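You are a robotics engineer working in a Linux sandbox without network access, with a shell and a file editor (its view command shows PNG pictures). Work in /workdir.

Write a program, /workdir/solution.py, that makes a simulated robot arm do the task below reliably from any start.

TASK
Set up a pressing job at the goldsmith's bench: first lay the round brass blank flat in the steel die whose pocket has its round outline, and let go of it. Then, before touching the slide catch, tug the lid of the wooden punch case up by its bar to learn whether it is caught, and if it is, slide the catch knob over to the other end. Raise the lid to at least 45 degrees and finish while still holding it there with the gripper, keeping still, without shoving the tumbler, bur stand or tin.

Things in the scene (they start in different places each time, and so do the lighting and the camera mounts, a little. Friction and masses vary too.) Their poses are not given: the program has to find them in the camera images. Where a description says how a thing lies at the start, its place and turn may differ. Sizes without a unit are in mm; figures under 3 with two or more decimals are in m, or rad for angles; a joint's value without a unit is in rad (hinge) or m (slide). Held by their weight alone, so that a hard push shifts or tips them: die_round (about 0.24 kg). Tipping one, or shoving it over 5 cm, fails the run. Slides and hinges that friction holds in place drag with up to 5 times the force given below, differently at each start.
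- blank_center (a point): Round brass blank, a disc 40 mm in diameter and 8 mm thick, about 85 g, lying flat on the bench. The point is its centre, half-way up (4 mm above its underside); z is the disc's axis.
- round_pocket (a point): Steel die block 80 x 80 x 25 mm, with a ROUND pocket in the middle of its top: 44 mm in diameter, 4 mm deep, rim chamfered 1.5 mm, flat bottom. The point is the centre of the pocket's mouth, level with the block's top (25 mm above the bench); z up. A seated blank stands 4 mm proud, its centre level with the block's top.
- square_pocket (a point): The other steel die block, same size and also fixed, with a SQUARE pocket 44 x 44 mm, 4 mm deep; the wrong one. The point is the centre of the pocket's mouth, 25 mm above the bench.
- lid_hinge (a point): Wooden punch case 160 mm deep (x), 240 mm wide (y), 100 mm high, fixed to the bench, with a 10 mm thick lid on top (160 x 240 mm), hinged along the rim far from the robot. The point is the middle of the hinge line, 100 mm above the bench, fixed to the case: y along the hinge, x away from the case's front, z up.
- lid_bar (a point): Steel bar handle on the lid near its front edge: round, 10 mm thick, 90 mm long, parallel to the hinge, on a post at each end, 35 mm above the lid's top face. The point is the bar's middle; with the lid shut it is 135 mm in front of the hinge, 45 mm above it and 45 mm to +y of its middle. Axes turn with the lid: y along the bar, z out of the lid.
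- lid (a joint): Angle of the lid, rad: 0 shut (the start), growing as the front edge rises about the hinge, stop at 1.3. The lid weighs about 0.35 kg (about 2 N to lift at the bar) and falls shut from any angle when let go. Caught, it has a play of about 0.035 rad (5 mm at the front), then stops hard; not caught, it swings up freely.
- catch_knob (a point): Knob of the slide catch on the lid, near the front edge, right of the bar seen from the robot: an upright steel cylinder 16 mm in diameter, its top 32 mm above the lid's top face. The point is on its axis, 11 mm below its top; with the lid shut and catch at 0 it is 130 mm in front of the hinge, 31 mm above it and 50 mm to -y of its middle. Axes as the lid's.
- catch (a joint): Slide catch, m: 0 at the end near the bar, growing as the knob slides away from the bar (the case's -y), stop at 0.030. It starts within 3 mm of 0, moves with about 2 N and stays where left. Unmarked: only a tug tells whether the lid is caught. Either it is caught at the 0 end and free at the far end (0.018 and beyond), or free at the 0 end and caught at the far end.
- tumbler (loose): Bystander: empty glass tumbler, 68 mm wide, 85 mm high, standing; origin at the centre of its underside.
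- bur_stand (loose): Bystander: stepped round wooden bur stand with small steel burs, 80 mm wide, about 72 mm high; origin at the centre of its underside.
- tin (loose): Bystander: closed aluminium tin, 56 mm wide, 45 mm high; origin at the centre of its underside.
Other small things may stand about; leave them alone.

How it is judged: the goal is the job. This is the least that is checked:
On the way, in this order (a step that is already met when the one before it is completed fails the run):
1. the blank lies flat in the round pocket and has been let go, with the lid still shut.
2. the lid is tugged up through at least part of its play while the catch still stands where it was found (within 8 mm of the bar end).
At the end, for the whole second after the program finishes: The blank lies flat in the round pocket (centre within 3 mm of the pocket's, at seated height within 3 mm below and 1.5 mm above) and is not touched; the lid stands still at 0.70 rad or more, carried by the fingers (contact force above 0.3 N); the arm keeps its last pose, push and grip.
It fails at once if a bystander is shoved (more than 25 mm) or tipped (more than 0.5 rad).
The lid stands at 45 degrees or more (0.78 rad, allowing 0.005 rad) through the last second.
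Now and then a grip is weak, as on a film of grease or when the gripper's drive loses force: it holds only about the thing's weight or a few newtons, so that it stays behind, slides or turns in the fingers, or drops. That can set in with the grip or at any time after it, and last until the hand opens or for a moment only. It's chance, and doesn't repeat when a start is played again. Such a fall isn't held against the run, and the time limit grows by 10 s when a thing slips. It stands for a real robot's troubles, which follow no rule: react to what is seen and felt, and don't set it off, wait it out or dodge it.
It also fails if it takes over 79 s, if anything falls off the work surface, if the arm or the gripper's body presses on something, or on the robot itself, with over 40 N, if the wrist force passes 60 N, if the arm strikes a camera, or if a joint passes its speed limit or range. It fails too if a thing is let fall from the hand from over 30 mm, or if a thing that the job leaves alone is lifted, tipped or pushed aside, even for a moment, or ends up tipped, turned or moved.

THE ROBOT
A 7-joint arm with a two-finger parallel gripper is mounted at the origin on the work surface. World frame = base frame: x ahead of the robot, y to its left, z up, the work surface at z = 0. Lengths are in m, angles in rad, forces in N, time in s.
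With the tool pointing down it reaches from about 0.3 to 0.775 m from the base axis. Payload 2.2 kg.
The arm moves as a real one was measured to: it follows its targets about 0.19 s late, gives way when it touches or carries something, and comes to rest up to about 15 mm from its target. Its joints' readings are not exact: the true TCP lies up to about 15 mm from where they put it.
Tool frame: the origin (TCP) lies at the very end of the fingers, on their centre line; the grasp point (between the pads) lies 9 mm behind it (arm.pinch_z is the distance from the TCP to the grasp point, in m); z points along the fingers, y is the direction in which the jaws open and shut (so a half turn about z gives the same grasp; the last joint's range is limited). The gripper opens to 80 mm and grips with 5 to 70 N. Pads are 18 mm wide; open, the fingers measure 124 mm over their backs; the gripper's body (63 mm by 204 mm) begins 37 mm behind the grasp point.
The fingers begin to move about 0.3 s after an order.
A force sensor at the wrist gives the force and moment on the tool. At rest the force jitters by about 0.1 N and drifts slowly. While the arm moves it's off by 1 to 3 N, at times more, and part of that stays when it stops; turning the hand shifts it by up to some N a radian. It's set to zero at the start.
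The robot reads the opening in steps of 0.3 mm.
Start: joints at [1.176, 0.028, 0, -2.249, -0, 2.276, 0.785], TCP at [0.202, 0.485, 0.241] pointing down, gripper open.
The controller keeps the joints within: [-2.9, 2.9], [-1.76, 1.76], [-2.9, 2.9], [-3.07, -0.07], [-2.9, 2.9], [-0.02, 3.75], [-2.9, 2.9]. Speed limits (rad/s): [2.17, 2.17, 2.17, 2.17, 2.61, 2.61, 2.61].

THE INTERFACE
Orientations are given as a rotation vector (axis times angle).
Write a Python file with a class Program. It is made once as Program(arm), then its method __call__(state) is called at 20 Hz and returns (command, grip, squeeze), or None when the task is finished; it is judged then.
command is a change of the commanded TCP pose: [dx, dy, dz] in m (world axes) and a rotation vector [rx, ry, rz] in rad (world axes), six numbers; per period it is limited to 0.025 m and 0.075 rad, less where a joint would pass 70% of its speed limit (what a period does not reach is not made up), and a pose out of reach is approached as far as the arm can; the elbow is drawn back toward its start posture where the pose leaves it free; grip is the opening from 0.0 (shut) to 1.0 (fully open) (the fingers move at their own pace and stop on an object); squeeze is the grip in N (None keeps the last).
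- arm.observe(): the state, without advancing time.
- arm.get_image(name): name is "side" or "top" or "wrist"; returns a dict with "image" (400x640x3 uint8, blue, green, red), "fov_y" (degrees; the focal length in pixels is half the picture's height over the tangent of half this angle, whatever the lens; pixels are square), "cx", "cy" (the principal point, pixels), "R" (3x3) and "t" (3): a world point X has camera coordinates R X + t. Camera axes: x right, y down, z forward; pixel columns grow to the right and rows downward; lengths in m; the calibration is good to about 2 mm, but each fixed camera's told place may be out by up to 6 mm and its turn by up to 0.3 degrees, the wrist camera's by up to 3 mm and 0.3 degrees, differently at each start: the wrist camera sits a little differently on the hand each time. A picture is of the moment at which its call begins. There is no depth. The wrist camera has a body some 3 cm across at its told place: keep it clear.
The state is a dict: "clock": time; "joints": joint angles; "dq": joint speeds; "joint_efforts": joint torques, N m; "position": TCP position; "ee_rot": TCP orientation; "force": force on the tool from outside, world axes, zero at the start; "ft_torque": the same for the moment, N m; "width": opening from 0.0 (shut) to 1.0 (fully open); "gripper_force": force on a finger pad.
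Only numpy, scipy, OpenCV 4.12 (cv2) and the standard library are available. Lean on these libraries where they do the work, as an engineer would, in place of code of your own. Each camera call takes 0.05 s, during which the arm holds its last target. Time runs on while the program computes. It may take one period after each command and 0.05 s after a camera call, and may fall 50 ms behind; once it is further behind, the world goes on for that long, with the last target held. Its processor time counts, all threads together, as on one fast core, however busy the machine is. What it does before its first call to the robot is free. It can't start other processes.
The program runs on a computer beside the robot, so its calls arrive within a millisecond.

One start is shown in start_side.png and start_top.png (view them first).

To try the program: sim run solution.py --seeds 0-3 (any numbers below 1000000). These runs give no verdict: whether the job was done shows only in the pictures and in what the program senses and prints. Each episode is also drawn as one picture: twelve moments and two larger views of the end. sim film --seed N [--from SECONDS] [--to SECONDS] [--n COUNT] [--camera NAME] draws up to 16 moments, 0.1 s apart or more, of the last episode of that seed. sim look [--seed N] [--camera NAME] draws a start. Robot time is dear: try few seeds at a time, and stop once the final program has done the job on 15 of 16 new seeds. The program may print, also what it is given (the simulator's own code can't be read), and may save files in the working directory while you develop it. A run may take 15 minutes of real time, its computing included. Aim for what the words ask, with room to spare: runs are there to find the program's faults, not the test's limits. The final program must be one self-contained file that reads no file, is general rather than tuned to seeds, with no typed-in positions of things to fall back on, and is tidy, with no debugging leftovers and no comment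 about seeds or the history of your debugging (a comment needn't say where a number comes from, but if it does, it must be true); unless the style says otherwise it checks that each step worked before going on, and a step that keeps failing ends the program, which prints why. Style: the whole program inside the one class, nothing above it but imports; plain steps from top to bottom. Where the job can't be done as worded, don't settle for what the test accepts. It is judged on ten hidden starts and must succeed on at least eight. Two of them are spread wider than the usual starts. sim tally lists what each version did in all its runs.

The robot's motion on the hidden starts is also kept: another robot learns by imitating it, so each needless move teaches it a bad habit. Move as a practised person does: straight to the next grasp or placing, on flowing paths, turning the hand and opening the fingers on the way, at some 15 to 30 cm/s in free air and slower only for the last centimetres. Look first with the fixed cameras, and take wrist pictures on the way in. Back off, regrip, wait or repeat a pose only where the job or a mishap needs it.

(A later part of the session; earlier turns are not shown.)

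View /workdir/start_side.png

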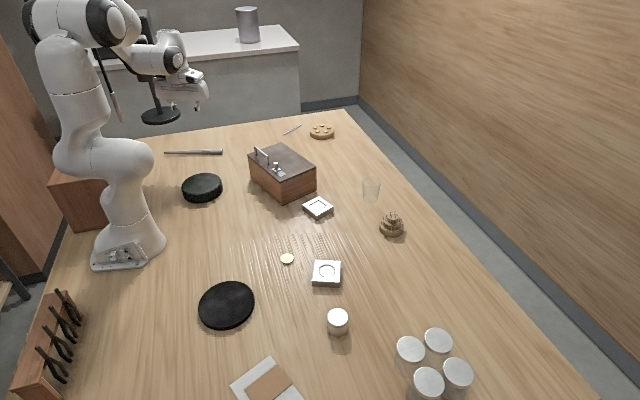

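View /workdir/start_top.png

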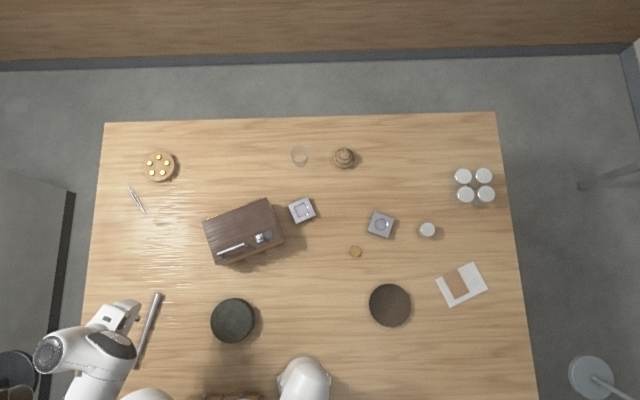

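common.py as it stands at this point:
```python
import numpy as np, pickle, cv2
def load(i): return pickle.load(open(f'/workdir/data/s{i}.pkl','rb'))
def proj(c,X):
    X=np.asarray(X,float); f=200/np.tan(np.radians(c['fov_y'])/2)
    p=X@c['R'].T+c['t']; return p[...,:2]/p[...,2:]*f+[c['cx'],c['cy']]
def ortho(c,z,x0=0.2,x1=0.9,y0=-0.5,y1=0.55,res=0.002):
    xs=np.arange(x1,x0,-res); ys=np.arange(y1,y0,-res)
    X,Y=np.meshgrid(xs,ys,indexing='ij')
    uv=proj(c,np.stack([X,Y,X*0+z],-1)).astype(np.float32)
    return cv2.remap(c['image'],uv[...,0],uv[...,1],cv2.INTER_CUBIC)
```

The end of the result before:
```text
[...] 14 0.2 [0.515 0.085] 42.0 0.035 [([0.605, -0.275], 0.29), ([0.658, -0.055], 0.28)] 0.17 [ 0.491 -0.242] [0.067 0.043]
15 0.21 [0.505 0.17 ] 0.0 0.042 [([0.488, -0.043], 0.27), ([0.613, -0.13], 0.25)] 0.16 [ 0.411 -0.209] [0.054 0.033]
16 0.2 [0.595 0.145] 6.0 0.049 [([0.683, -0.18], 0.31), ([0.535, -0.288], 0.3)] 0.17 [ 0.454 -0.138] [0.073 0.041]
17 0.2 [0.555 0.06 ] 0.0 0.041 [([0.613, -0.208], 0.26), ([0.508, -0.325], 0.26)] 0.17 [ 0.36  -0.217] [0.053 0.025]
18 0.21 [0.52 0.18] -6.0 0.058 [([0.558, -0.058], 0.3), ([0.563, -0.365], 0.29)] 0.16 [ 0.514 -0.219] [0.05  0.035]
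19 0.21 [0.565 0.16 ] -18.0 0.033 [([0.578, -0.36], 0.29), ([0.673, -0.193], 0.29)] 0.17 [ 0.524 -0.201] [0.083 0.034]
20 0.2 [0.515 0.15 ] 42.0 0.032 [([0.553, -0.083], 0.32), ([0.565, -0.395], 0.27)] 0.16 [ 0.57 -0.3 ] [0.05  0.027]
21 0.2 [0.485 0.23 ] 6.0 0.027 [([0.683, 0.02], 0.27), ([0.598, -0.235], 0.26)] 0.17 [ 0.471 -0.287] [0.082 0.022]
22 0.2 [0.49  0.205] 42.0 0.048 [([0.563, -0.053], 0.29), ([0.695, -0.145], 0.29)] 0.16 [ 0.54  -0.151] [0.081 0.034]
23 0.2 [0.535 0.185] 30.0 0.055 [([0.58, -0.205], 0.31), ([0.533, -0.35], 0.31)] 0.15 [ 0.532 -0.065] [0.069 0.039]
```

```bash
cd /workdir; (cat vis.py; cat <<'E'
import pickle,time
class Program(V):
    def __init__(s, arm):
        s.arm=arm; s.g=s.run(); s.log=[]; s.pics=[]; s.grip=1.0
    def __call__(s, st):
        s.st=st
        r=next(s.g,None)
        if r is None:
            pickle.dump((s.log,s.pics),open('/workdir/data/e_%d.pkl'%time.time_ns(),'wb')); return None
        s.log.append(dict(st,cmd=s.p.copy(),cyaw=s.R.as_rotvec(),grip=s.grip))
        return r
    def pic(s,tag): s.pics.append((tag,s.arm.observe(),s.arm.get_image('wrist')))
    def go(s,p,yaw,T,hold=0.8,pics=0):
        R=Rotation.from_euler('xz',[np.pi,yaw]); p0,R0=s.p.copy(),s.R; w=(R*R0.inv()).as_rotvec()
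        n=int(T*20)
        for k in range(1,n+1+int(hold*20)):
            u=min(1,k/n); u=u**3*(10-15*u+6*u*u)
            q=p0+(np.array(p)-p0)*u; Q=Rotation.from_rotvec(w*u)*R0
            c=np.r_[q-s.p,(Q*s.R.inv()).as_rotvec()]; s.p,s.R=q,Q
            if pics and k%pics==0: s.pic('mv')
            yield c,s.grip,20
    def run(s):
        s.p=s.st['position'].copy(); s.R=Rotation.from_rotvec(s.st['ee_rot'])
        s.pic('start')
        top=s.arm.get_image('top'); s.pics.append(('top',s.st,top)); o=s.survey(top)
        b=o['blank'][0]; Y=0.0
        yield from s.go([*o['case'][0][:2],0.26],0.8,1.8,0)
        yield from s.go([*b[:2],0.15],Y,1.8,pics=8); s.pic('b15')
        yield from s.go([*b[:2],0.07],Y,0.8); s.pic('b7')
        yield from s.go([*b[:2],0.03],Y,0.6); s.pic('b3')
        for d in ([.002,0,0],[.004,0,0],[.0,0,0],[0,.002,0],[0,.004,0],[0,0,0],[0,0,.002],[0,0,.004],[0,0,0]):
            yield from s.go(np.r_[b[:2],0.03]+d,Y,0.05,0.5)
        s.grip=0.5
        yield from s.go([*b[:2],0.1],Y,0.8,0.3); s.pic('half')
        for d in o['dies']:
            yield from s.go([*d[0][:2],0.11],Y,1.2); s.pic('die')
        yield from s.go([*d[0][:2],0.06],Y,0.6); s.pic('dielow')
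        c,yaw,_=o['case']; Rc=Rotation.from_euler('z',yaw); bar=c+Rc.apply([-0.055,0.045,0.035])
        yield from s.go([*d[0][:2],0.22],Y+.3,1.0,0)
        yield from s.go(bar+[0,0,0.1],yaw+np.pi/2,2); s.pic('bar10')
        yield from s.go(bar+[0,0,0.04],yaw+np.pi/2,.7); s.pic('bar4')
        yield from s.go(bar+[0,0,0.03]+Rc.apply([0,-.095,0]),yaw+np.pi/2,.9); s.pic('knob')
E
) > ex.py; sim run ex.py --seeds 1-2; ls data/e_*
```

```text
seed 1: ran (28.15 s, 0.1 s of it while the program computed)
  peaks (forces smoothed over 0.04 s; joint_speed as a share of its limit): {'wrist_N': 1.76, 'joint_speed': 0.48}
seed 2: ran (28.15 s, 0.1 s of it while the program computed)
  peaks (forces smoothed over 0.04 s; joint_speed as a share of its limit): {'wrist_N': 2.58, 'joint_speed': 0.5}
seed 1 drawn, picture: /workdir/pics/film_26_1.png
seed 2 drawn, picture: /workdir/pics/film_26_2.png
2 run
data/e_1799215456590768662.pkl
data/e_1799215459572529774.pkl
```

```bash
cd /workdir; i=0; for f in data/e_*; do mv $f data/x$i.pkl; i=$((i+1)); done; cat > t3.py <<'E'
from common import *
from scipy.spatial.transform import Rotation as Ro
np.set_printoptions(precision=1,suppress=True,linewidth=200)
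for k in (0,1):
    log,pics=pickle.load(open(f'data/x{k}.pkl','rb'))
    ims=[c['image'] for t,s,c in pics if t not in('top',)]
    ims=ims[-12:]
    cv2.imwrite(f'pics/m{k}.png',np.vstack([np.hstack(ims[3*r:3*r+3]) for r in range(4)]))
    for t,s,c in pics:
        if t=='top':continue
        R=Ro.from_rotvec(s['ee_rot']).as_matrix()
        print(t,(R.T@(-c['R'].T@c['t']-s['position'])*1000),np.degrees(Ro.from_matrix(R.T@c['R'].T).as_rotvec()))
for l in log[::2]:
    print(round(l['clock'],2),l['cmd']*1000,(l['position']-l['cmd'])*1000,np.degrees((Ro.from_rotvec(l['ee_rot'])*Ro.from_rotvec(l['cyaw']).inv()).as_rotvec()),l['force'],round(l['width'],3))
E
python3 t3.py
```

View /workdir/pics/m0.png

View /workdir/pics/m1.png

```text
start [ 65.9   4.8 -93.3] [-14.  -13.9  89.2]
mv [ 65.9   4.8 -93.3] [-14.  -13.9  89.2]
mv [ 65.9   4.8 -93.3] [-14.  -13.9  89.2]
mv [ 65.9   4.8 -93.3] [-14.  -13.9  89.2]
mv [ 65.9   4.8 -93.3] [-14.  -13.9  89.2]
mv [ 65.9   4.8 -93.3] [-14.  -13.9  89.2]
mv [ 65.9   4.8 -93.3] [-14.  -13.9  89.2]
b15 [ 65.9   4.8 -93.3] [-14.  -13.9  89.2]
b7 [ 65.9   4.8 -93.3] [-14.  -13.9  89.2]
b3 [ 65.9   4.8 -93.3] [-14.  -13.9  89.2]
half [ 65.9   4.8 -93.3] [-14.  -13.9  89.2]
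die [ 65.9   4.8 -93.3] [-14.  -13.9  89.2]
die [ 65.9   4.8 -93.3] [-14.  -13.9  89.2]
dielow [ 65.9   4.8 -93.3] [-14.  -13.9  89.2]
bar10 [ 65.9   4.8 -93.3] [-14.  -13.9  89.2]
bar4 [ 65.9   4.8 -93.3] [-14.  -13.9  89.2]
knob [ 65.9   4.8 -93.3] [-14.  -13.9  89.2]
start [ 65.9   4.8 -93.3] [-14.  -13.9  89.2]
mv [ 65.9   4.8 -93.3] [-14.  -13.9  89.2]
mv [ 65.9   4.8 -93.3] [-14.  -13.9  89.2]
mv [ 65.9   4.8 -93.3] [-14.  -13.9  89.2]
mv [ 65.9   4.8 -93.3] [-14.  -13.9  89.2]
mv [ 65.9   4.8 -93.3] [-14.  -13.9  89.2]
mv [ 65.9   4.8 -93.3] [-14.  -13.9  89.2]
b15 [ 65.9   4.8 -93.3] [-14.  -13.9  89.2]
b7 [ 65.9   4.8 -93.3] [-14.  -13.9  89.2]
b3 [ 65.9   4.8 -93.3] [-14.  -13.9  89.2]
half [ 65.9   4.8 -93.3] [-14.  -13.9  89.2]
die [ 65.9   4.8 -93.3] [-14.  -13.9  89.2]
die [ 65.9   4.8 -93.3] [-14.  -13.9  89.2]
dielow [ 65.9   4.8 -93.3] [-14.  -13.9  89.2]
bar10 [ 65.9   4.8 -93.3] [-14.  -13.9  89.2]
bar4 [ 65.9   4.8 -93.3] [-14.  -13.9  89.2]
knob [ 65.9   4.8 -93.3] [-14.  -13.9  89.2]
0.0 [202.8 484.7 242. ] [-0.1  0.  -0. ] [ 0. -0.  0.] [0. 0. 0.] 0.999
0.3 [204.3 483.7 242.1] [-1.6  1.  -0.1] [ 0.  -0.   0.1] [ 0.1 -0.1  0. ] 0.999
0.4 [209.6 480.4 242.4] [-6.8  4.3 -0.4] [ 0.  -0.   0.5] [-0.  -0.   0.1] 0.999
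0.5 [220.  474.  242.9] [-16.2  10.3  -1. ] [ 0. -0.  1.] [-0.5  0.1  0. ] 0.999
0.6 [236.1 464.  243.8] [-28.5  18.6  -1.9] [ 0.  -0.   1.7] [-0.9  0.4 -0.2] 0.999
0.7 [257.7 450.7 245.1] [-41.5  28.2  -3.1] [ 0.  -0.   2.3] [-0.4  0.8  0.2] 0.999
0.8 [284.1 434.2 246.5] [-52.9  37.5  -4.5] [-0.  -0.1  3. ] [-1.3  0.5  0.8] 0.999
0.9 [314.4 415.5 248.2] [-61.7  45.2  -6.1] [-0.  -0.1  3.6] [-0.5  0.1  0.3] 0.999
1.0 [347.1 395.2 250.1] [-67.6  49.8  -7.5] [ 0.  -0.2  4.1] [-0.6  1.1  0.7] 0.999
1.1 [380.6 374.5 251.9] [-71.1  50.5  -8.6] [ 0.1 -0.3  4.4] [-0.1  0.   0.2] 0.999
1.2 [413.3 354.2 253.8] [-72.   47.9  -8.5] [ 0.2 -0.5  4.4] [-0.9 -0.  -0.6] 0.999
1.3 [443.6 335.5 255.4] [-70.1  42.8  -6. ] [ 0.4 -0.9  4.3] [ 0.2 -1.4 -0.4] 0.999
1.4 [470.  319.1 256.9] [-65.3  35.6  -2.8] [ 0.4 -1.2  4. ] [ 0.9 -1.3 -0.9] 0.999
1.5 [491.6 305.7 258.1] [-57.4  27.4  -0.1] [ 0.3 -1.5  3.4] [ 0.9 -1.2 -0.5] 0.999
1.6 [507.7 295.7 259. ] [-47.2  19.2   1.5] [ 0.2 -1.6  2.7] [ 0.7 -0.  -0.1] 0.999
1.7 [518.1 289.3 259.6] [-35.3  11.3   2.1] [ 0.1 -1.6  1.9] [ 0.7 -1.1 -0.2] 0.999
1.8 [523.4 286.  259.9] [-23.    4.2   1.9] [-0.1 -1.6  1.1] [ 0.5 -0.8  0.1] 0.999
1.9 [524.9 285.  260. ] [-11.9  -1.5   1.2] [-0.2 -1.6  0.4] [ 0.4 -0.6  0.8] 0.999
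2.0 [525.  284.9 260. ] [-4.  -5.   0.5] [-0.3 -1.5 -0.1] [ 0.2 -0.2 -0.3] 0.999
2.1 [524.6 282.9 259.4] [ 0.3 -3.8  0.4] [-0.4 -1.5 -0.1] [ 0.4 -0.7 -0.2] 0.999
2.2 [523.1 276.1 257.6] [2.5 4.  1.8] [-0.5 -1.5  0.7] [-0.2 -0.1  0. ] 0.999
2.3 [520.4 262.8 254.1] [ 5.2 17.5  5. ] [-0.4 -1.4  2.2] [-0.4  0.3  0.2] 0.999
2.45 [516.1 242.2 248.6] [11.3 31.3  8.5] [-0.5 -1.2  3.9] [-0.2  0.2  0.1] 0.999
2.55 [510.3 214.5 241.2] [17.7 49.5 11.7] [-0.8 -0.6  6.1] [-0.2  0.6  0.5] 0.999
2.65 [503.2 180.6 232.2] [22.9 68.6 14.7] [-1.   0.2  8.2] [ 0.1  1.5 -0.2] 0.999
2.75 [495.  141.8 221.9] [28.5 84.5 17.5] [-0.9  0.6  9.8] [ 0.1  2.1 -0.6] 0.999
2.9 [486.3  99.9 210.7] [30.9 76.  14.7] [-0.7  1.   9. ] [-0.7 -0.1 -0.8] 0.999
3.0 [477.3  56.9 199.3] [33.3 84.9 18. ] [-0.4  1.2 10.4] [ 0.4 -0.5  0.6] 0.999
3.1 [468.5  15.  188.1] [34.6 92.4 20.9] [-0.3  1.2 11.2] [ 0.3  1.2 -0.2] 0.999
3.2 [460.4 -23.8 177.8] [33.8 91.  21. ] [-0.3  1.1 11.1] [-0.5 -0.1  0.5] 0.999
3.35 [453.3 -57.8 168.8] [25.1 60.1 13.7] [-0.2  1.1  7.8] [ 0.5 -3.3  0.2] 0.999
3.45 [447.5 -85.4 161.4] [20.8 55.3 13.1] [-0.1  1.2  7.1] [-0.8 -0.5 -0. ] 0.999
3.55 [ 443.2 -106.   155.9] [17.2 50.4 12.2] [-0.1  1.1  6.1] [ 0.2 -0.  -0. ] 0.999
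3.65 [ 440.4 -119.3  152.4] [12.4 39.5 10.8] [-0.1  0.9  4.6] [-0.3 -1.4 -0.3] 0.999
3.8 [ 439.  -126.1  150.6] [ 4.3 15.9  7.6] [-0.2  0.8  2. ] [-0.5 -1.1  0.7] 0.999
3.9 [ 438.6 -128.1  150. ] [1.2 6.4 6.1] [-0.2  0.8  1. ] [-0.7 -0.8  0.2] 0.999
4.0 [ 438.6 -128.2  150. ] [-0.3  0.4  4.7] [-0.3  0.8  0.3] [-0.1 -0.4  0. ] 0.999
4.1 [ 438.6 -128.2  150. ] [-0.9 -1.8  3.7] [-0.4  0.8  0.1] [-0.1 -0.9 -0. ] 0.999
4.25 [ 438.6 -128.2  150. ] [-0.8 -1.4  2.9] [-0.4  0.9  0.1] [-0.2 -0.2  0. ] 0.999
4.35 [ 438.6 -128.2  150. ] [-0.6 -0.8  2.8] [-0.4  0.9  0.2] [-0.1 -0.2  0.1] 0.999
4.45 [ 438.6 -128.2  150. ] [-0.5 -0.5  2.7] [-0.4  0.9  0.2] [ 0.1 -0.2  0.4] 0.999
4.55 [ 438.6 -128.2  150. ] [-0.5 -0.5  2.7] [-0.4  0.9  0.2] [ 0.2 -0.2  0.2] 0.999
4.7 [ 438.6 -128.2  150. ] [-0.6 -0.6  2.6] [-0.3  0.9  0.2] [-0.  -0.2  0.4] 0.999
4.8 [ 438.6 -128.2  150. ] [-0.6 -0.7  2.6] [-0.3  0.9  0.2] [ 0.1 -0.2  0.4] 0.999
4.9 [ 438.6 -128.2  149.8] [-0.6 -0.6  2.7] [-0.3  0.9  0.2] [-0.1 -0.2  0.2] 0.999
5.05 [ 438.6 -128.2  146.1] [-0.6 -0.6  6.4] [-0.3  0.9  0.2] [-0.  -0.2  0.4] 0.999
5.15 [ 438.6 -128.2  135.6] [-0.5 -0.6 16.8] [-0.3  0.8  0.2] [-0.1 -0.3  0.4] 0.999
5.25 [ 438.6 -128.2  119.3] [ 0.1 -0.8 31.7] [-0.4  0.7  0.1] [ 0.  -0.2  0.9] 0.999
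5.35 [ 438.6 -128.2  100.7] [ 0.4 -0.5 44.5] [-0.4  0.4 -0. ] [-0.4 -0.1  1. ] 0.999
5.45 [ 438.6 -128.2   84.4] [ 0.2  0.2 49.1] [-0.3  0.1 -0.1] [-0.3 -0.6  0.6] 0.999
5.55 [ 438.6 -128.2   73.9] [-0.5  1.  43.1] [-0.3  0.  -0.1] [-0.8 -0.3  0.3] 0.999
5.65 [ 438.6 -128.2   70.2] [-1.5  1.4 28.9] [-0.3  0.2 -0.1] [-0.2  0.  -0.6] 0.999
5.75 [ 438.6 -128.2   70. ] [-3.6  1.6 13.3] [-0.4  0.5 -0. ] [-0.1 -0.6 -0.8] 0.999
5.85 [ 438.6 -128.2   70. ] [-5.5  1.6  3.2] [-0.4  0.9  0. ] [-0.8 -0.7 -0.8] 0.999
5.95 [ 438.6 -128.2   70. ] [-5.6  1.3 -0.6] [-0.4  1.  -0. ] [-0.7 -0.1 -0.6] 0.999
6.05 [ 438.6 -128.2   70. ] [-4.5  0.9 -0.5] [-0.4  0.9 -0.1] [-0.8 -0.1  0.2] 0.999
6.15 [ 438.6 -128.2   70. ] [-3.3  0.6  0.1] [-0.3  0.8 -0.1] [-0.2  0.   0.1] 0.999
6.25 [ 438.6 -128.2   70. ] [-2.8  0.5  0.3] [-0.2  0.7 -0.2] [-0.1 -0.5 -0.1] 0.999
6.35 [ 438.6 -128.2   70. ] [-2.7  0.7  0.2] [-0.2  0.7 -0.2] [-0.2 -0.1  0.1] 0.999
6.45 [ 438.6 -128.2   70. ] [-2.7  0.8  0.1] [-0.1  0.7 -0.2] [-0.2 -0.4  0.1] 0.999
6.55 [ 438.6 -128.2   69.8] [-2.7  1.   0.2] [-0.   0.7 -0.2] [-0.1 -0.3 -0.1] 0.999
6.7 [ 438.6 -128.2   65.9] [-2.7  1.1  4. ] [ 0.1  0.7 -0.3] [-0.2 -0.4  0. ] 0.999
6.8 [ 438.6 -128.2   56.1] [-2.7  1.2 13.7] [ 0.1  0.7 -0.3] [-0.1 -0.3 -0.2] 0.999
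6.9 [ 438.6 -128.2   43.9] [-2.3  1.4 25.2] [ 0.2  0.6 -0.3] [-0.3 -0.3  0.7] 0.999
7.0 [ 438.6 -128.2   34.1] [-2.   1.3 30.9] [ 0.1  0.3 -0.3] [ 0.2 -0.4  0.8] 0.999
7.1 [ 438.6 -128.2   30.2] [-2.8  1.4 26.2] [-0.1  0.3 -0.2] [-0.3 -0.2  0.6] 0.999
7.2 [ 438.6 -128.2   30. ] [-4.6  1.6 15.7] [-0.2  0.4 -0.2] [-0.5 -0.4 -0.1] 0.999
7.3 [ 438.6 -128.2   30. ] [-5.8  1.7  6.9] [-0.2  0.7 -0.2] [-0.3 -0.3 -0.3] 0.999
7.4 [ 438.6 -128.2   30. ] [-5.7  1.5  2.3] [-0.2  0.8 -0.2] [-0.5 -0.1 -0.4] 0.999
7.5 [ 438.6 -128.2   30. ] [-4.7  1.2  1.1] [-0.2  0.9 -0.2] [-0.3 -0.2 -0.2] 0.999
7.6 [ 438.6 -128.2   30. ] [-3.6  1.   1.5] [-0.1  0.7 -0.2] [-0.4 -0.2  0.2] 0.999
7.7 [ 438.6 -128.2   30. ] [-3.1  0.9  1.7] [-0.1  0.7 -0.3] [-0.3 -0.1 -0.2] 0.999
7.8 [ 438.6 -128.2   30. ] [-3.   1.   1.8] [-0.   0.7 -0.3] [-0.5 -0.3 -0. ] 0.999
7.9 [ 438.6 -128.2   30. ] [-3.   1.   1.7] [ 0.   0.6 -0.3] [-0.7 -0.3 -0.3] 0.999
8.0 [ 440.6 -128.2   30. ] [-5.   1.1  1.7] [ 0.1  0.6 -0.3] [-0.2 -0.4 -0. ] 0.999
8.15 [ 440.6 -128.2   30. ] [-4.9  1.2  1.6] [ 0.1  0.6 -0.4] [-0.3 -0.3 -0. ] 0.999
8.25 [ 440.6 -128.2   30. ] [-4.1  1.2  2. ] [ 0.1  0.5 -0.3] [-0.5 -0.2  0.1] 0.999
8.35 [ 440.6 -128.2   30. ] [-3.3  1.3  2.3] [ 0.2  0.5 -0.3] [-0.2 -0.2  0.1] 0.999
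8.45 [ 440.6 -128.2   30. ] [-2.9  1.4  2.5] [ 0.2  0.4 -0.3] [-0.1 -0.4 -0.1] 0.999
8.55 [ 440.6 -128.2   30. ] [-2.9  1.3  2.5] [ 0.2  0.4 -0.2] [-0.2 -0.3 -0.2] 0.999
8.65 [ 442.6 -128.2   30. ] [-4.9  1.2  2.4] [ 0.2  0.4 -0.2] [-0.1 -0.4 -0.1] 0.999
8.75 [ 442.6 -128.2   30. ] [-4.7  1.1  2.6] [ 0.2  0.4 -0.1] [-0.4 -0.4 -0.3] 0.999
8.85 [ 442.6 -128.2   30. ] [-3.7  1.   3. ] [ 0.2  0.3 -0. ] [-0.2 -0.3  0.1] 0.999
8.95 [ 442.6 -128.2   30. ] [-3.1  0.9  3.2] [0.2 0.3 0.1] [-0.1 -0.3 -0.2] 0.999
9.05 [ 442.6 -128.2   30. ] [-3.   0.9  3.2] [0.2 0.2 0.2] [ 0.  -0.5 -0.1] 0.999
9.15 [ 438.6 -128.2   30. ] [0.9 0.8 3.1] [0.2 0.3 0.2] [-0.  -0.5 -0.2] 0.999
9.25 [ 438.6 -128.2   30. ] [0.9 0.7 3.1] [0.2 0.3 0.3] [-0.  -0.3 -0.1] 0.999
9.35 [ 438.6 -128.2   30. ] [0.7 0.3 3. ] [0.2 0.3 0.3] [ 0.  -0.2 -0. ] 0.999
9.45 [ 438.6 -128.2   30. ] [ 0.4 -0.2  2.8] [0.2 0.3 0.3] [-0.3 -0.3 -0.2] 0.999
9.55 [ 438.6 -128.2   30. ] [ 0.3 -0.5  2.7] [0.2 0.3 0.3] [-0.4 -0.3  0.1] 0.999
9.65 [ 438.6 -128.2   30. ] [ 0.2 -0.6  2.7] [0.2 0.3 0.4] [-0.4 -0.5  0.1] 0.999
9.75 [ 438.6 -126.2   30. ] [ 0.2 -2.6  2.7] [0.2 0.3 0.4] [-0.3 -0.4  0.3] 0.999
9.85 [ 438.6 -126.2   30. ] [ 0.3 -2.3  2.7] [0.2 0.3 0.5] [-0.4 -0.6  0.1] 0.999
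9.95 [ 438.6 -126.2   30. ] [ 0.5 -1.4  2.6] [0.2 0.3 0.5] [-0.4 -0.3 -0.3] 0.999
10.05 [ 438.6 -126.2   30. ] [ 0.7 -0.7  2.6] [0.2 0.3 0.5] [-0.2 -0.5  0.2] 0.999
10.15 [ 438.6 -126.2   30. ] [ 0.8 -0.5  2.6] [0.2 0.3 0.5] [-0.3 -0.4 -0.1] 0.999
10.25 [ 438.6 -124.2   30. ] [ 0.8 -2.5  2.6] [0.2 0.3 0.5] [-0.3 -0.6 -0.3] 0.999
10.35 [ 438.6 -124.2   30. ] [ 0.8 -2.6  2.6] [0.2 0.3 0.5] [-0.5 -0.5 -0.2] 0.999
10.45 [ 438.6 -124.2   30. ] [ 0.9 -2.1  2.6] [0.2 0.3 0.5] [-0.3 -0.4 -0.2] 0.999
10.55 [ 438.6 -124.2   30. ] [ 1.1 -1.3  2.6] [0.2 0.3 0.5] [-0.3 -0.2 -0.2] 0.999
10.65 [ 438.6 -124.2   30. ] [ 1.3 -0.8  2.6] [0.2 0.3 0.5] [-0.2 -0.4 -0.1] 0.999
10.75 [ 438.6 -124.2   30. ] [ 1.3 -0.7  2.5] [0.2 0.3 0.5] [-0.2 -0.3 -0.3] 0.999
10.85 [ 438.6 -128.2   30. ] [1.3 3.3 2.5] [0.2 0.3 0.5] [-0.2 -0.5 -0.1] 0.999
10.95 [ 438.6 -128.2   30. ] [1.1 2.7 2.5] [0.2 0.3 0.5] [-0.1 -0.3 -0. ] 0.999
11.05 [ 438.6 -128.2   30. ] [0.6 0.9 2.5] [0.2 0.4 0.3] [-0.2 -0.4  0.2] 0.999
11.15 [ 438.6 -128.2   30. ] [ 0.2 -0.5  2.5] [0.2 0.4 0.2] [-0.3 -0.4 -0.3] 0.999
11.25 [ 438.6 -128.2   30. ] [ 0.  -0.9  2.5] [0.2 0.4 0.2] [-0.4 -0.1 -0.1] 0.999
11.35 [ 438.6 -128.2   32. ] [ 0.1 -0.8  0.5] [0.2 0.4 0.3] [-0.2 -0.3  0.2] 0.999
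11.45 [ 438.6 -128.2   32. ] [ 0.1 -0.6  0.5] [0.2 0.4 0.3] [-0.3 -0.5  0. ] 0.999
11.55 [ 438.6 -128.2   32. ] [ 0.2 -0.5  0.5] [0.2 0.4 0.4] [-0.3 -0.2  0.3] 0.999
11.65 [ 438.6 -128.2   32. ] [ 0.2 -0.4  0.5] [0.2 0.4 0.4] [-0.5 -0.5  0.3] 0.999
11.75 [ 438.6 -128.2   32. ] [ 0.2 -0.5  0.5] [0.2 0.4 0.5] [-0.2 -0.4  0.1] 0.999
11.85 [ 438.6 -128.2   32. ] [ 0.1 -0.6  0.5] [0.2 0.4 0.5] [-0.2 -0.4  0.3] 0.999
11.95 [ 438.6 -128.2   34. ] [ 0.1 -0.6 -1.5] [0.2 0.4 0.5] [-0.2 -0.4  0.3] 0.999
12.05 [ 438.6 -128.2   34. ] [ 0.1 -0.6 -1.5] [0.2 0.4 0.5] [-0.1 -0.5  0.2] 0.999
12.15 [ 438.6 -128.2   34. ] [ 0.1 -0.6 -1.5] [0.2 0.4 0.5] [-0.2 -0.3  0.4] 0.999
12.25 [ 438.6 -128.2   34. ] [ 0.1 -0.6 -1.5] [0.2 0.4 0.5] [-0.1 -0.3  0.2] 0.999
12.35 [ 438.6 -128.2   34. ] [ 0.1 -0.6 -1.5] [0.2 0.4 0.5] [ 0.  -0.5  0.1] 0.999
12.45 [ 438.6 -128.2   30. ] [ 0.1 -0.6  2.5] [0.2 0.4 0.5] [-0.2 -0.4 -0. ] 0.999
12.55 [ 438.6 -128.2   30. ] [ 0.1 -0.6  2.5] [0.2 0.4 0.5] [-0.2 -0.6  0. ] 0.999
12.65 [ 438.6 -128.2   30. ] [ 0.1 -0.6  2.5] [0.2 0.4 0.5] [-0.3 -0.4  0.1] 0.999
12.75 [ 438.6 -128.2   30. ] [ 0.1 -0.6  2.5] [0.2 0.4 0.5] [-0.1 -0.4  0. ] 0.999
12.85 [ 438.6 -128.2   30. ] [ 0.1 -0.6  2.4] [0.2 0.4 0.5] [-0.3 -0.4  0.2] 0.999
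12.95 [ 438.6 -128.2   30. ] [ 0.1 -0.6  2.4] [0.2 0.4 0.5] [-0.1 -0.6  0.1] 0.999
13.05 [ 438.6 -128.2   31.1] [ 0.1 -0.6  1.3] [0.2 0.4 0.5] [-0.1 -0.3  0.1] 0.999
13.15 [ 438.6 -128.2   37.2] [ 0.1 -0.6 -4.8] [0.2 0.4 0.5] [-0.1 -0.3  0.1] 0.999
13.25 [ 438.6 -128.2   49.3] [  0.1  -0.6 -16.8] [0.2 0.4 0.5] [-0.4 -0.3  0.5] 0.999
13.35 [ 438.6 -128.2   65. ] [  0.5  -0.7 -31.9] [0.1 0.3 0.5] [-0.5 -0.4 -1. ] 0.974
13.45 [ 438.6 -128.2   80.7] [  3.1  -1.3 -42.9] [ 0.  -0.1  0.5] [-0.8 -0.4 -0.8] 0.864
13.55 [ 438.6 -128.2   92.8] [  5.5  -1.5 -44.8] [ 0.  -0.3  0.6] [-0.6 -0.1 -1.1] 0.742
13.65 [ 438.6 -128.2   98.9] [  8.   -1.7 -36.2] [ 0.1 -0.3  0.6] [ 0.  -0.5  0.2] 0.619
13.75 [ 438.6 -128.2  100. ] [ 10.2  -2.  -21.5] [ 0.2 -0.5  0.6] [ 0.1 -0.5  0.1] 0.519
13.85 [ 438.6 -128.2  100. ] [11.  -2.1 -9.3] [ 0.2 -0.8  0.6] [ 0.  -0.9  0.7] 0.503
13.95 [ 438.6 -128.2  100. ] [10.1 -2.  -3.2] [ 0.1 -1.   0.5] [-0.3 -0.2  0.6] 0.5
14.05 [ 438.6 -128.2  100. ] [ 8.5 -1.7 -2.1] [ 0.1 -1.   0.5] [-0.2 -0.1  0.4] 0.5
14.2 [ 439.  -129.5  100.1] [ 6.1 -0.  -3.3] [ 0.2 -0.8  0.5] [-0.2 -0.4 -0.1] 0.5
14.3 [ 441.5 -137.4  100.4] [ 3.1  7.9 -3.8] [ 0.2 -0.7  0.5] [ 0.  -0.  -0.1] 0.5
14.4 [ 447.3 -155.   101. ] [-2.8 24.8 -4.5] [ 0.2 -0.7  0.5] [ 0.1 -0.  -0.1] 0.5
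14.5 [ 456.2 -182.6  102.1] [-12.   48.7  -5. ] [ 0.1 -0.8  0.1] [-0.6  0.4 -0.5] 0.5
14.6 [ 467.7 -218.1  103.5] [-21.5  73.7  -3.4] [ 0.  -1.  -0.3] [-1.1  1.7  0. ] 0.5
14.7 [ 480.5 -257.9  105. ] [-28.9  92.    0.1] [-0.2 -1.2 -0.4] [-0.5  1.5  0.6] 0.5
14.8 [ 493.4 -297.6  106.5] [-33.3  99.8   4.2] [-0.5 -1.3 -0.4] [-1.2  0.7  0.2] 0.5
14.9 [ 504.9 -333.1  107.9] [-34.6  96.1   8.1] [-0.8 -1.2 -0.4] [-0.4  0.   0.4] 0.5
15.0 [ 513.8 -360.7  109. ] [-32.9  82.4  10.9] [-1.2 -1.  -0.4] [-0.9 -0.9  0.4] 0.5
15.1 [ 519.5 -378.3  109.6] [-28.4  61.4  12. ] [-1.4 -0.8 -0.4] [-1.5 -0.3  0.7] 0.5
15.2 [ 522.1 -386.2  109.9] [-21.9  37.6  11.2] [-1.5 -0.6 -0.5] [ 0.6 -0.4 -0. ] 0.5
15.3 [ 522.5 -387.5  110. ] [-15.2  16.3   8.8] [-1.6 -0.4 -0.4] [-0.3 -1.4  0.6] 0.5
15.4 [ 522.5 -387.5  110. ] [-9.9  3.3  5.5] [-1.6 -0.2 -0.4] [-0.  -1.6  0.5] 0.5
15.5 [ 522.5 -387.5  110. ] [-6.2 -1.3  2.3] [-1.6 -0.1 -0.4] [-0.5 -0.6  0.1] 0.5
15.6 [ 522.5 -387.5  110. ] [-3.6 -1.3  0.5] [-1.6 -0.1 -0.2] [-0.6 -0.4 -0.1] 0.5
15.7 [ 522.5 -387.5  110. ] [-2.  -0.1  0.2] [-1.5 -0.2 -0.1] [-0.1 -0.2  0.2] 0.5
15.8 [ 522.5 -387.5  110. ] [-1.2  0.4  0.5] [-1.5 -0.2 -0. ] [-0.3 -0.1  0.2] 0.5
15.9 [ 522.5 -387.5  110. ] [-0.9  0.6  0.7] [-1.4 -0.2  0. ] [-0.3  0.1  0. ] 0.5
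16.0 [ 522.5 -387.5  110. ] [-0.8  0.6  0.7] [-1.4 -0.3 -0. ] [-0.6 -0.1 -0.1] 0.5
16.1 [ 522.5 -387.5  110. ] [-0.8  0.6  0.7] [-1.4 -0.3 -0. ] [-0.6 -0.1  0.2] 0.5
16.25 [ 522.9 -385.6  110. ] [-1.3 -1.3  0.6] [-1.3 -0.4 -0.1] [-0.5 -0.1  0.1] 0.5
16.35 [ 525.6 -374.   110. ] [ -3.8 -12.8   0.6] [-1.2 -0.4 -0.1] [-0.3 -0.2  0.3] 0.5
16.45 [ 531.6 -348.2  110. ] [ -8.9 -37.4   0.5] [-1.2 -0.4  0. ] [-0.8 -0.8 -0.1] 0.5
16.55 [ 540.9 -307.7  110. ] [-14.6 -72.1   0. ] [-0.9 -0.6  0.4] [-0.6 -2.2  0.5] 0.5
16.65 [ 552.8 -255.8  110. ] [ -19.8 -107.5   -2.6] [-0.3 -0.5  0.5] [-0.7 -3.1  0.1] 0.5
16.75 [ 566.3 -197.5  110. ] [ -22.7 -132.7   -5.7] [ 0.6 -0.1  0.4] [-1.8 -3.1  0.4] 0.5
16.85 [ 579.7 -139.2  110. ] [ -21.4 -143.7   -7. ] [1.1 0.1 0.5] [ 0.1 -2.1 -0.1] 0.5
16.95 [591.6 -87.3 110. ] [ -18.7 -141.    -6.8] [1.2 0.3 0.7] [ 0.9 -0.7  0.2] 0.5
17.05 [600.9 -46.8 110. ] [ -16.2 -126.    -5.6] [1.2 0.4 0.9] [0.5 0.7 0.3] 0.5
17.15 [606.9 -21.  110. ] [-13.2 -99.8  -4.1] [1.2 0.6 1. ] [-0.8  0.9 -0.2] 0.5
17.25 [609.6  -9.4 110. ] [ -9.1 -66.8  -2.7] [1.1 0.6 1.1] [0.9 2.1 0.2] 0.5
17.35 [610.   -7.5 110. ] [ -6.2 -36.9  -2.3] [1.  0.6 1.2] [-0.   3.3 -0.3] 0.5
17.45 [610.   -7.5 110. ] [ -5.2 -20.5  -2.3] [0.9 0.6 1.1] [ 0.   2.  -0.8] 0.5
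17.55 [610.   -7.5 110. ] [ -5.1 -17.1  -2.3] [0.8 0.6 1. ] [-0.2  0.6 -0. ] 0.5
17.65 [610.   -7.5 110. ] [ -5.2 -20.1  -2.4] [0.7 0.7 0.7] [-0.1 -0.6  0.2] 0.5
17.75 [610.   -7.5 110. ] [ -5.4 -23.1  -2.4] [0.6 0.7 0.5] [-0.5 -0.5 -0.6] 0.5
17.85 [610.   -7.5 110. ] [ -5.5 -24.3  -2.5] [0.6 0.7 0.4] [-0.3 -0.4 -0. ] 0.5
17.95 [610.   -7.5 110. ] [ -5.5 -24.5  -2.5] [0.5 0.7 0.4] [-0.5 -0.3  0.1] 0.5
18.05 [610.   -7.5 110. ] [ -5.5 -24.5  -2.5] [0.5 0.7 0.4] [-0.3 -0.1  0.1] 0.5
18.15 [610.   -7.5 110. ] [ -5.5 -24.6  -2.5] [0.5 0.7 0.4] [-0.5 -0.2 -0.1] 0.5
18.3 [610.   -7.5 108.2] [ -5.5 -24.9  -0.7] [0.5 0.7 0.3] [-0.4 -0.   0.3] 0.5
18.4 [610.   -7.5  99.5] [ -5.5 -25.2   8. ] [0.5 0.7 0.3] [-0.3 -0.   0.1] 0.5
18.5 [610.   -7.5  85. ] [ -5.5 -25.4  22.5] [0.5 0.7 0.3] [-0.4  0.3  0.3] 0.5
18.6 [610.   -7.5  70.5] [ -5.7 -25.8  34.9] [0.5 0.6 0.3] [-0.2 -0.1  0.7] 0.5
18.7 [610.   -7.5  61.8] [ -6.2 -26.   35.5] [0.5 0.5 0.2] [-0.2 -0.7  1.4] 0.5
18.8 [610.   -7.5  60. ] [ -7.2 -26.2  24. ] [0.5 0.5 0.2] [0.2 0.  0.5] 0.5
18.9 [610.   -7.5  60. ] [ -8.7 -26.1  10.5] [0.6 0.6 0.2] [-0.2 -0.2 -1. ] 0.5
19.0 [610.   -7.5  60. ] [-10.2 -26.    1.7] [0.6 0.8 0.2] [-0.4 -0.1 -1.4] 0.5
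19.1 [610.   -7.5  60. ] [-10.8 -25.9  -1.1] [0.6 0.9 0.2] [-0.5 -0.3 -0.6] 0.5
19.2 [610.   -7.5  60. ] [-10.3 -25.9  -0.7] [0.5 0.9 0.2] [-0.6 -0.3  0.1] 0.5
19.3 [610.   -7.5  60. ] [ -9.7 -25.9  -0.3] [0.5 0.8 0.2] [-0.2 -0.2  0.2] 0.5
19.4 [610.   -7.5  60. ] [ -9.4 -26.   -0.1] [0.5 0.8 0.2] [-0.1 -0.3  0.1] 0.5
19.5 [610.   -7.5  60. ] [ -9.4 -26.   -0.1] [0.4 0.8 0.2] [-0.2 -0.2 -0.1] 0.5
19.6 [610.   -7.5  60. ] [ -9.4 -26.1  -0.1] [0.4 0.8 0.2] [-0.4 -0.1  0. ] 0.5
19.75 [610.   -7.5  61.4] [ -9.4 -26.2  -1.5] [0.4 0.8 0.1] [-0.4 -0.3 -0. ] 0.5
19.85 [610.   -7.5  69.3] [ -9.4 -26.2  -9.4] [ 0.4  0.8 -0.8] [-0.4 -0.4 -0.1] 0.5
19.95 [610.   -7.5  86.1] [ -8.9 -26.1 -25.8] [ 0.3  0.7 -2.6] [-0.2 -0.2 -0.5] 0.5
20.05 [610.   -7.5 110.8] [ -7.  -26.  -47.8] [ 0.3  0.4 -4.9] [-0.6 -0.4 -0.8] 0.5
20.15 [610.   -7.5 140. ] [ -3.7 -26.3 -67.9] [ 0.3 -0.2 -6.8] [ 0.  -0.4 -1.8] 0.5
20.25 [610.   -7.5 169.2] [ -1.2 -26.6 -79.1] [ 0.2 -0.4 -7.8] [ 0.2 -0.3 -1.5] 0.5
20.35 [610.   -7.5 193.9] [  1.1 -26.1 -76.7] [ 0.1 -0.4 -7.7] [ 0.2 -1.2 -1. ] 0.5
20.45 [610.   -7.5 210.7] [  2.6 -25.2 -61.4] [ 0.1 -0.5 -6.5] [ 0.  -0.2  0.6] 0.5
20.55 [610.   -7.5 218.6] [  2.6 -24.7 -38.3] [ 0.  -0.7 -4.7] [0.1 0.  0.8] 0.5
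20.65 [610.   -7.5 220. ] [  1.3 -24.9 -15.7] [-0.1 -0.9 -2.9] [-0.1  0.7  1.7] 0.5
20.75 [609.8  -7.1 220. ] [ -0.1 -25.6  -2. ] [-0.1 -1.1 -1.7] [-0.4  0.2  1.6] 0.5
20.85 [608.7  -4.8 220.2] [  0.4 -28.    2.2] [-0.2 -1.2 -1.9] [-0.4 -0.4  0.8] 0.5
20.95 [605.9   0.8 220.7] [  2.8 -33.5   1.3] [-0.2 -1.1 -3.2] [-0.1 -0.5 -0. ] 0.5
21.05 [601.1  10.5 221.4] [  7.  -42.2  -0.2] [-0.1 -1.  -5.6] [-0.2 -0.1  0.4] 0.5
21.15 [594.1  24.7 222.6] [ 13.  -52.6  -2.7] [ 0.  -0.9 -8.5] [-0.5 -1.2  0.1] 0.5
21.25 [585.   43.3 224.1] [ 20.  -63.3  -6. ] [  0.2  -0.6 -11.7] [-0.4 -0.5 -0.3] 0.5
21.35 [573.9  65.7 225.9] [ 26.7 -72.9  -8.8] [  0.4  -0.2 -14.9] [ 0.1 -0.9 -0.1] 0.5
21.45 [561.3  91.3 227.9] [ 32.3 -80.2 -10.4] [  0.5   0.1 -17.7] [-0.3 -1.3 -0.1] 0.5
21.55 [547.5 119.1 230.2] [ 36.4 -85.  -10.8] [  0.6   0.4 -19.9] [ 0.6 -0.8 -0.6] 0.5
21.65 [533.2 148.1 232.5] [ 38.7 -87.4 -10.4] [  0.6   0.7 -21.4] [-0.6 -0.4  0.3] 0.5
21.75 [518.9 177.1 234.8] [ 39.  -87.5  -9.6] [  0.5   0.9 -22.3] [-0.1 -1.2  0.4] 0.5
21.85 [505.2 204.9 237.1] [ 37.5 -85.5  -8.7] [  0.4   1.  -22.5] [ 0.7 -1.4 -0.1] 0.5
21.95 [492.6 230.5 239.1] [ 34.5 -81.4  -7.8] [  0.2   0.9 -21.8] [ 0.2 -0.9  0.1] 0.5
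22.05 [481.5 253.  240.9] [ 30.2 -75.5  -6.9] [  0.1   0.8 -20.3] [ 0.6 -0.4  0.9] 0.5
22.15 [472.3 271.5 242.4] [ 25.  -67.9  -5.9] [ -0.    0.7 -18. ] [-0.6  0.3  1.7] 0.5
22.25 [465.3 285.7 243.6] [ 19.4 -59.1  -4.9] [ -0.1   0.5 -15.1] [-0.8 -0.5 -0.1] 0.5
22.35 [460.5 295.5 244.3] [ 13.7 -49.8  -4. ] [ -0.1   0.3 -12. ] [-0.1  0.9  0.1] 0.5
22.45 [457.8 301.1 244.8] [  8.5 -40.5  -3.3] [-0.   0.2 -8.9] [-0.7  0.6  0.2] 0.5
22.55 [456.6 303.4 245. ] [  3.9 -32.5  -2.9] [ 0.   0.2 -6. ] [ 0.1  0.5 -0.2] 0.5
22.65 [456.5 303.7 245. ] [  0.2 -26.5  -2.8] [ 0.   0.2 -3.8] [-0.4  0.4  0.3] 0.5
22.75 [456.5 303.7 245. ] [ -1.7 -23.3  -2.9] [ 0.   0.2 -2.5] [-0.4  0.4  0.2] 0.5
22.85 [456.5 303.7 245. ] [ -2.1 -22.8  -2.9] [-0.   0.1 -2. ] [-0.1  0.3  0. ] 0.5
22.95 [456.5 303.7 245. ] [ -1.6 -23.5  -3. ] [-0.1  0.1 -1.8] [0.2 0.3 0. ] 0.5
23.05 [456.5 303.7 245. ] [ -1.2 -24.3  -3.1] [-0.1  0.1 -1.7] [-0.2  0.1  0.3] 0.5
23.15 [456.5 303.7 245. ] [ -1.  -24.6  -3.2] [-0.1  0.1 -1.7] [-0.1 -0.   0.4] 0.5
23.25 [456.5 303.7 245. ] [ -1.  -24.7  -3.2] [-0.1  0.1 -1.7] [0.  0.2 0.3] 0.5
23.35 [456.5 303.7 245. ] [ -1.  -24.6  -3.3] [-0.2  0.1 -1.6] [-0.   0.2  0.3] 0.5
23.45 [456.5 303.7 245. ] [ -1.1 -24.5  -3.4] [-0.2  0.1 -1.6] [-0.1  0.1  0.3] 0.5
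23.6 [456.5 303.7 243.6] [ -1.  -24.6  -2. ] [-0.2  0.1 -1.6] [-0.4  0.1  0.3] 0.5
23.7 [456.5 303.7 236.3] [ -1.1 -24.6   5.2] [-0.2  0.1 -1.6] [-0.2  0.1  0.5] 0.5
23.8 [456.5 303.7 222.9] [ -1.1 -24.7  18.4] [-0.3  0.1 -1.6] [0.2 0.2 0.9] 0.5
23.9 [456.5 303.7 207.1] [ -2.3 -25.6  32.1] [-0.4  0.2 -1.6] [-0.2  0.2  1.2] 0.5
24.0 [456.5 303.7 193.7] [ -3.6 -26.3  38.5] [-0.3  0.1 -1.6] [-0.2 -0.2  0.8] 0.5
24.1 [456.5 303.7 186.4] [ -4.9 -26.6  33.1] [-0.   0.1 -1.6] [ 0.2 -0.1  0.3] 0.5
24.2 [456.5 303.7 185. ] [ -6.1 -26.8  19.6] [ 0.1  0.4 -1.6] [-0.  -0.4  0.3] 0.5
24.3 [456.5 303.7 185. ] [ -6.8 -27.    7.4] [ 0.1  0.7 -1.7] [-0.2 -0.1 -1. ] 0.5
24.4 [456.5 303.7 185. ] [ -6.7 -26.9   1. ] [ 0.1  0.9 -1.7] [ 0.  -0.2 -0.8] 0.5
24.5 [456.5 303.7 185. ] [ -6.7 -27.   -0.6] [ 0.   1.  -1.7] [-0.  -0.2 -0.2] 0.5
24.6 [456.5 303.7 185. ] [ -6.6 -26.9  -0.6] [ 0.   0.9 -1.7] [0.  0.  0.4] 0.5
24.7 [456.5 303.7 185. ] [ -6.6 -26.7  -0.6] [-0.   0.9 -1.7] [0.3 0.1 0. ] 0.5
24.8 [456.5 303.7 185. ] [ -6.6 -26.7  -0.6] [-0.   0.9 -1.6] [0.1 0.2 0.1] 0.5
24.9 [456.5 303.7 185. ] [ -6.6 -26.8  -0.7] [-0.1  0.8 -1.6] [0.  0.1 0.3] 0.5
25.0 [456.5 303.7 185. ] [ -6.5 -26.9  -0.7] [-0.1  0.8 -1.6] [0.  0.3 0.2] 0.5
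25.15 [456.9 302.7 184.9] [ -6.9 -26.   -0.7] [-0.2  0.8 -1.6] [ 0.1  0.1 -0.1] 0.5
25.25 [459.4 297.1 184.2] [ -9.4 -20.4  -0.1] [-0.2  0.8 -1.6] [-0.   0.  -0.1] 0.5
25.35 [464.6 285.5 182.9] [-14.1  -9.5   1.2] [-0.2  0.8 -1.7] [-0.5  0.2 -0.2] 0.5
25.45 [471.8 269.3 181. ] [-19.2   3.3   3.1] [-0.2  0.7 -1.7] [-0.7  0.7 -0.5] 0.5
25.55 [479.8 251.4 179. ] [-22.3  13.1   5. ] [-0.3  0.6 -1.7] [-0.5  0.8  0.2] 0.5
25.65 [487.  235.2 177.1] [-22.4  16.    6.1] [-0.4  0.5 -1.6] [-0.2  1.1  0.5] 0.5
25.75 [492.1 223.6 175.8] [-19.4   9.8   6. ] [-0.6  0.4 -1.6] [ 0.5 -0.1  0.6] 0.5
25.85 [494.6 218.  175.1] [-14.1  -3.4   5.3] [-0.7  0.4 -1.7] [ 0.2 -0.5  0. ] 0.5
25.95 [495.1 217.  175. ] [ -8.5 -17.7   4.4] [-0.7  0.4 -1.7] [ 0.2 -0.7 -0.2] 0.5
26.05 [495.1 217.  175. ] [ -5.2 -26.5   3.7] [-0.8  0.4 -1.7] [ 0.4 -0.6  0.1] 0.5
26.15 [495.1 217.  175. ] [ -4.3 -28.8   3.3] [-0.8  0.4 -1.6] [ 0.3 -0.4 -0.2] 0.5
26.25 [495.1 217.  175. ] [ -4.3 -28.8   3.3] [-0.8  0.4 -1.6] [-0.  -0.2  0.1] 0.5
26.35 [495.1 217.  175. ] [ -4.3 -28.8   3.3] [-0.8  0.4 -1.6] [ 0.  -0.1  0.1] 0.5
26.45 [495.1 217.  175. ] [ -4.3 -28.7   3.3] [-0.8  0.4 -1.6] [-0.1 -0.2 -0. ] 0.5
26.55 [495.1 217.  175. ] [ -4.3 -28.7   3.3] [-0.8  0.4 -1.6] [-0.  -0.2 -0.1] 0.5
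26.65 [495.1 217.  175. ] [ -4.3 -28.8   3.3] [-0.8  0.4 -1.6] [ 0.  -0.2 -0. ] 0.5
26.75 [495.1 217.  175. ] [ -4.3 -28.8   3.3] [-0.8  0.4 -1.6] [-0.  -0.2  0.1] 0.5
```

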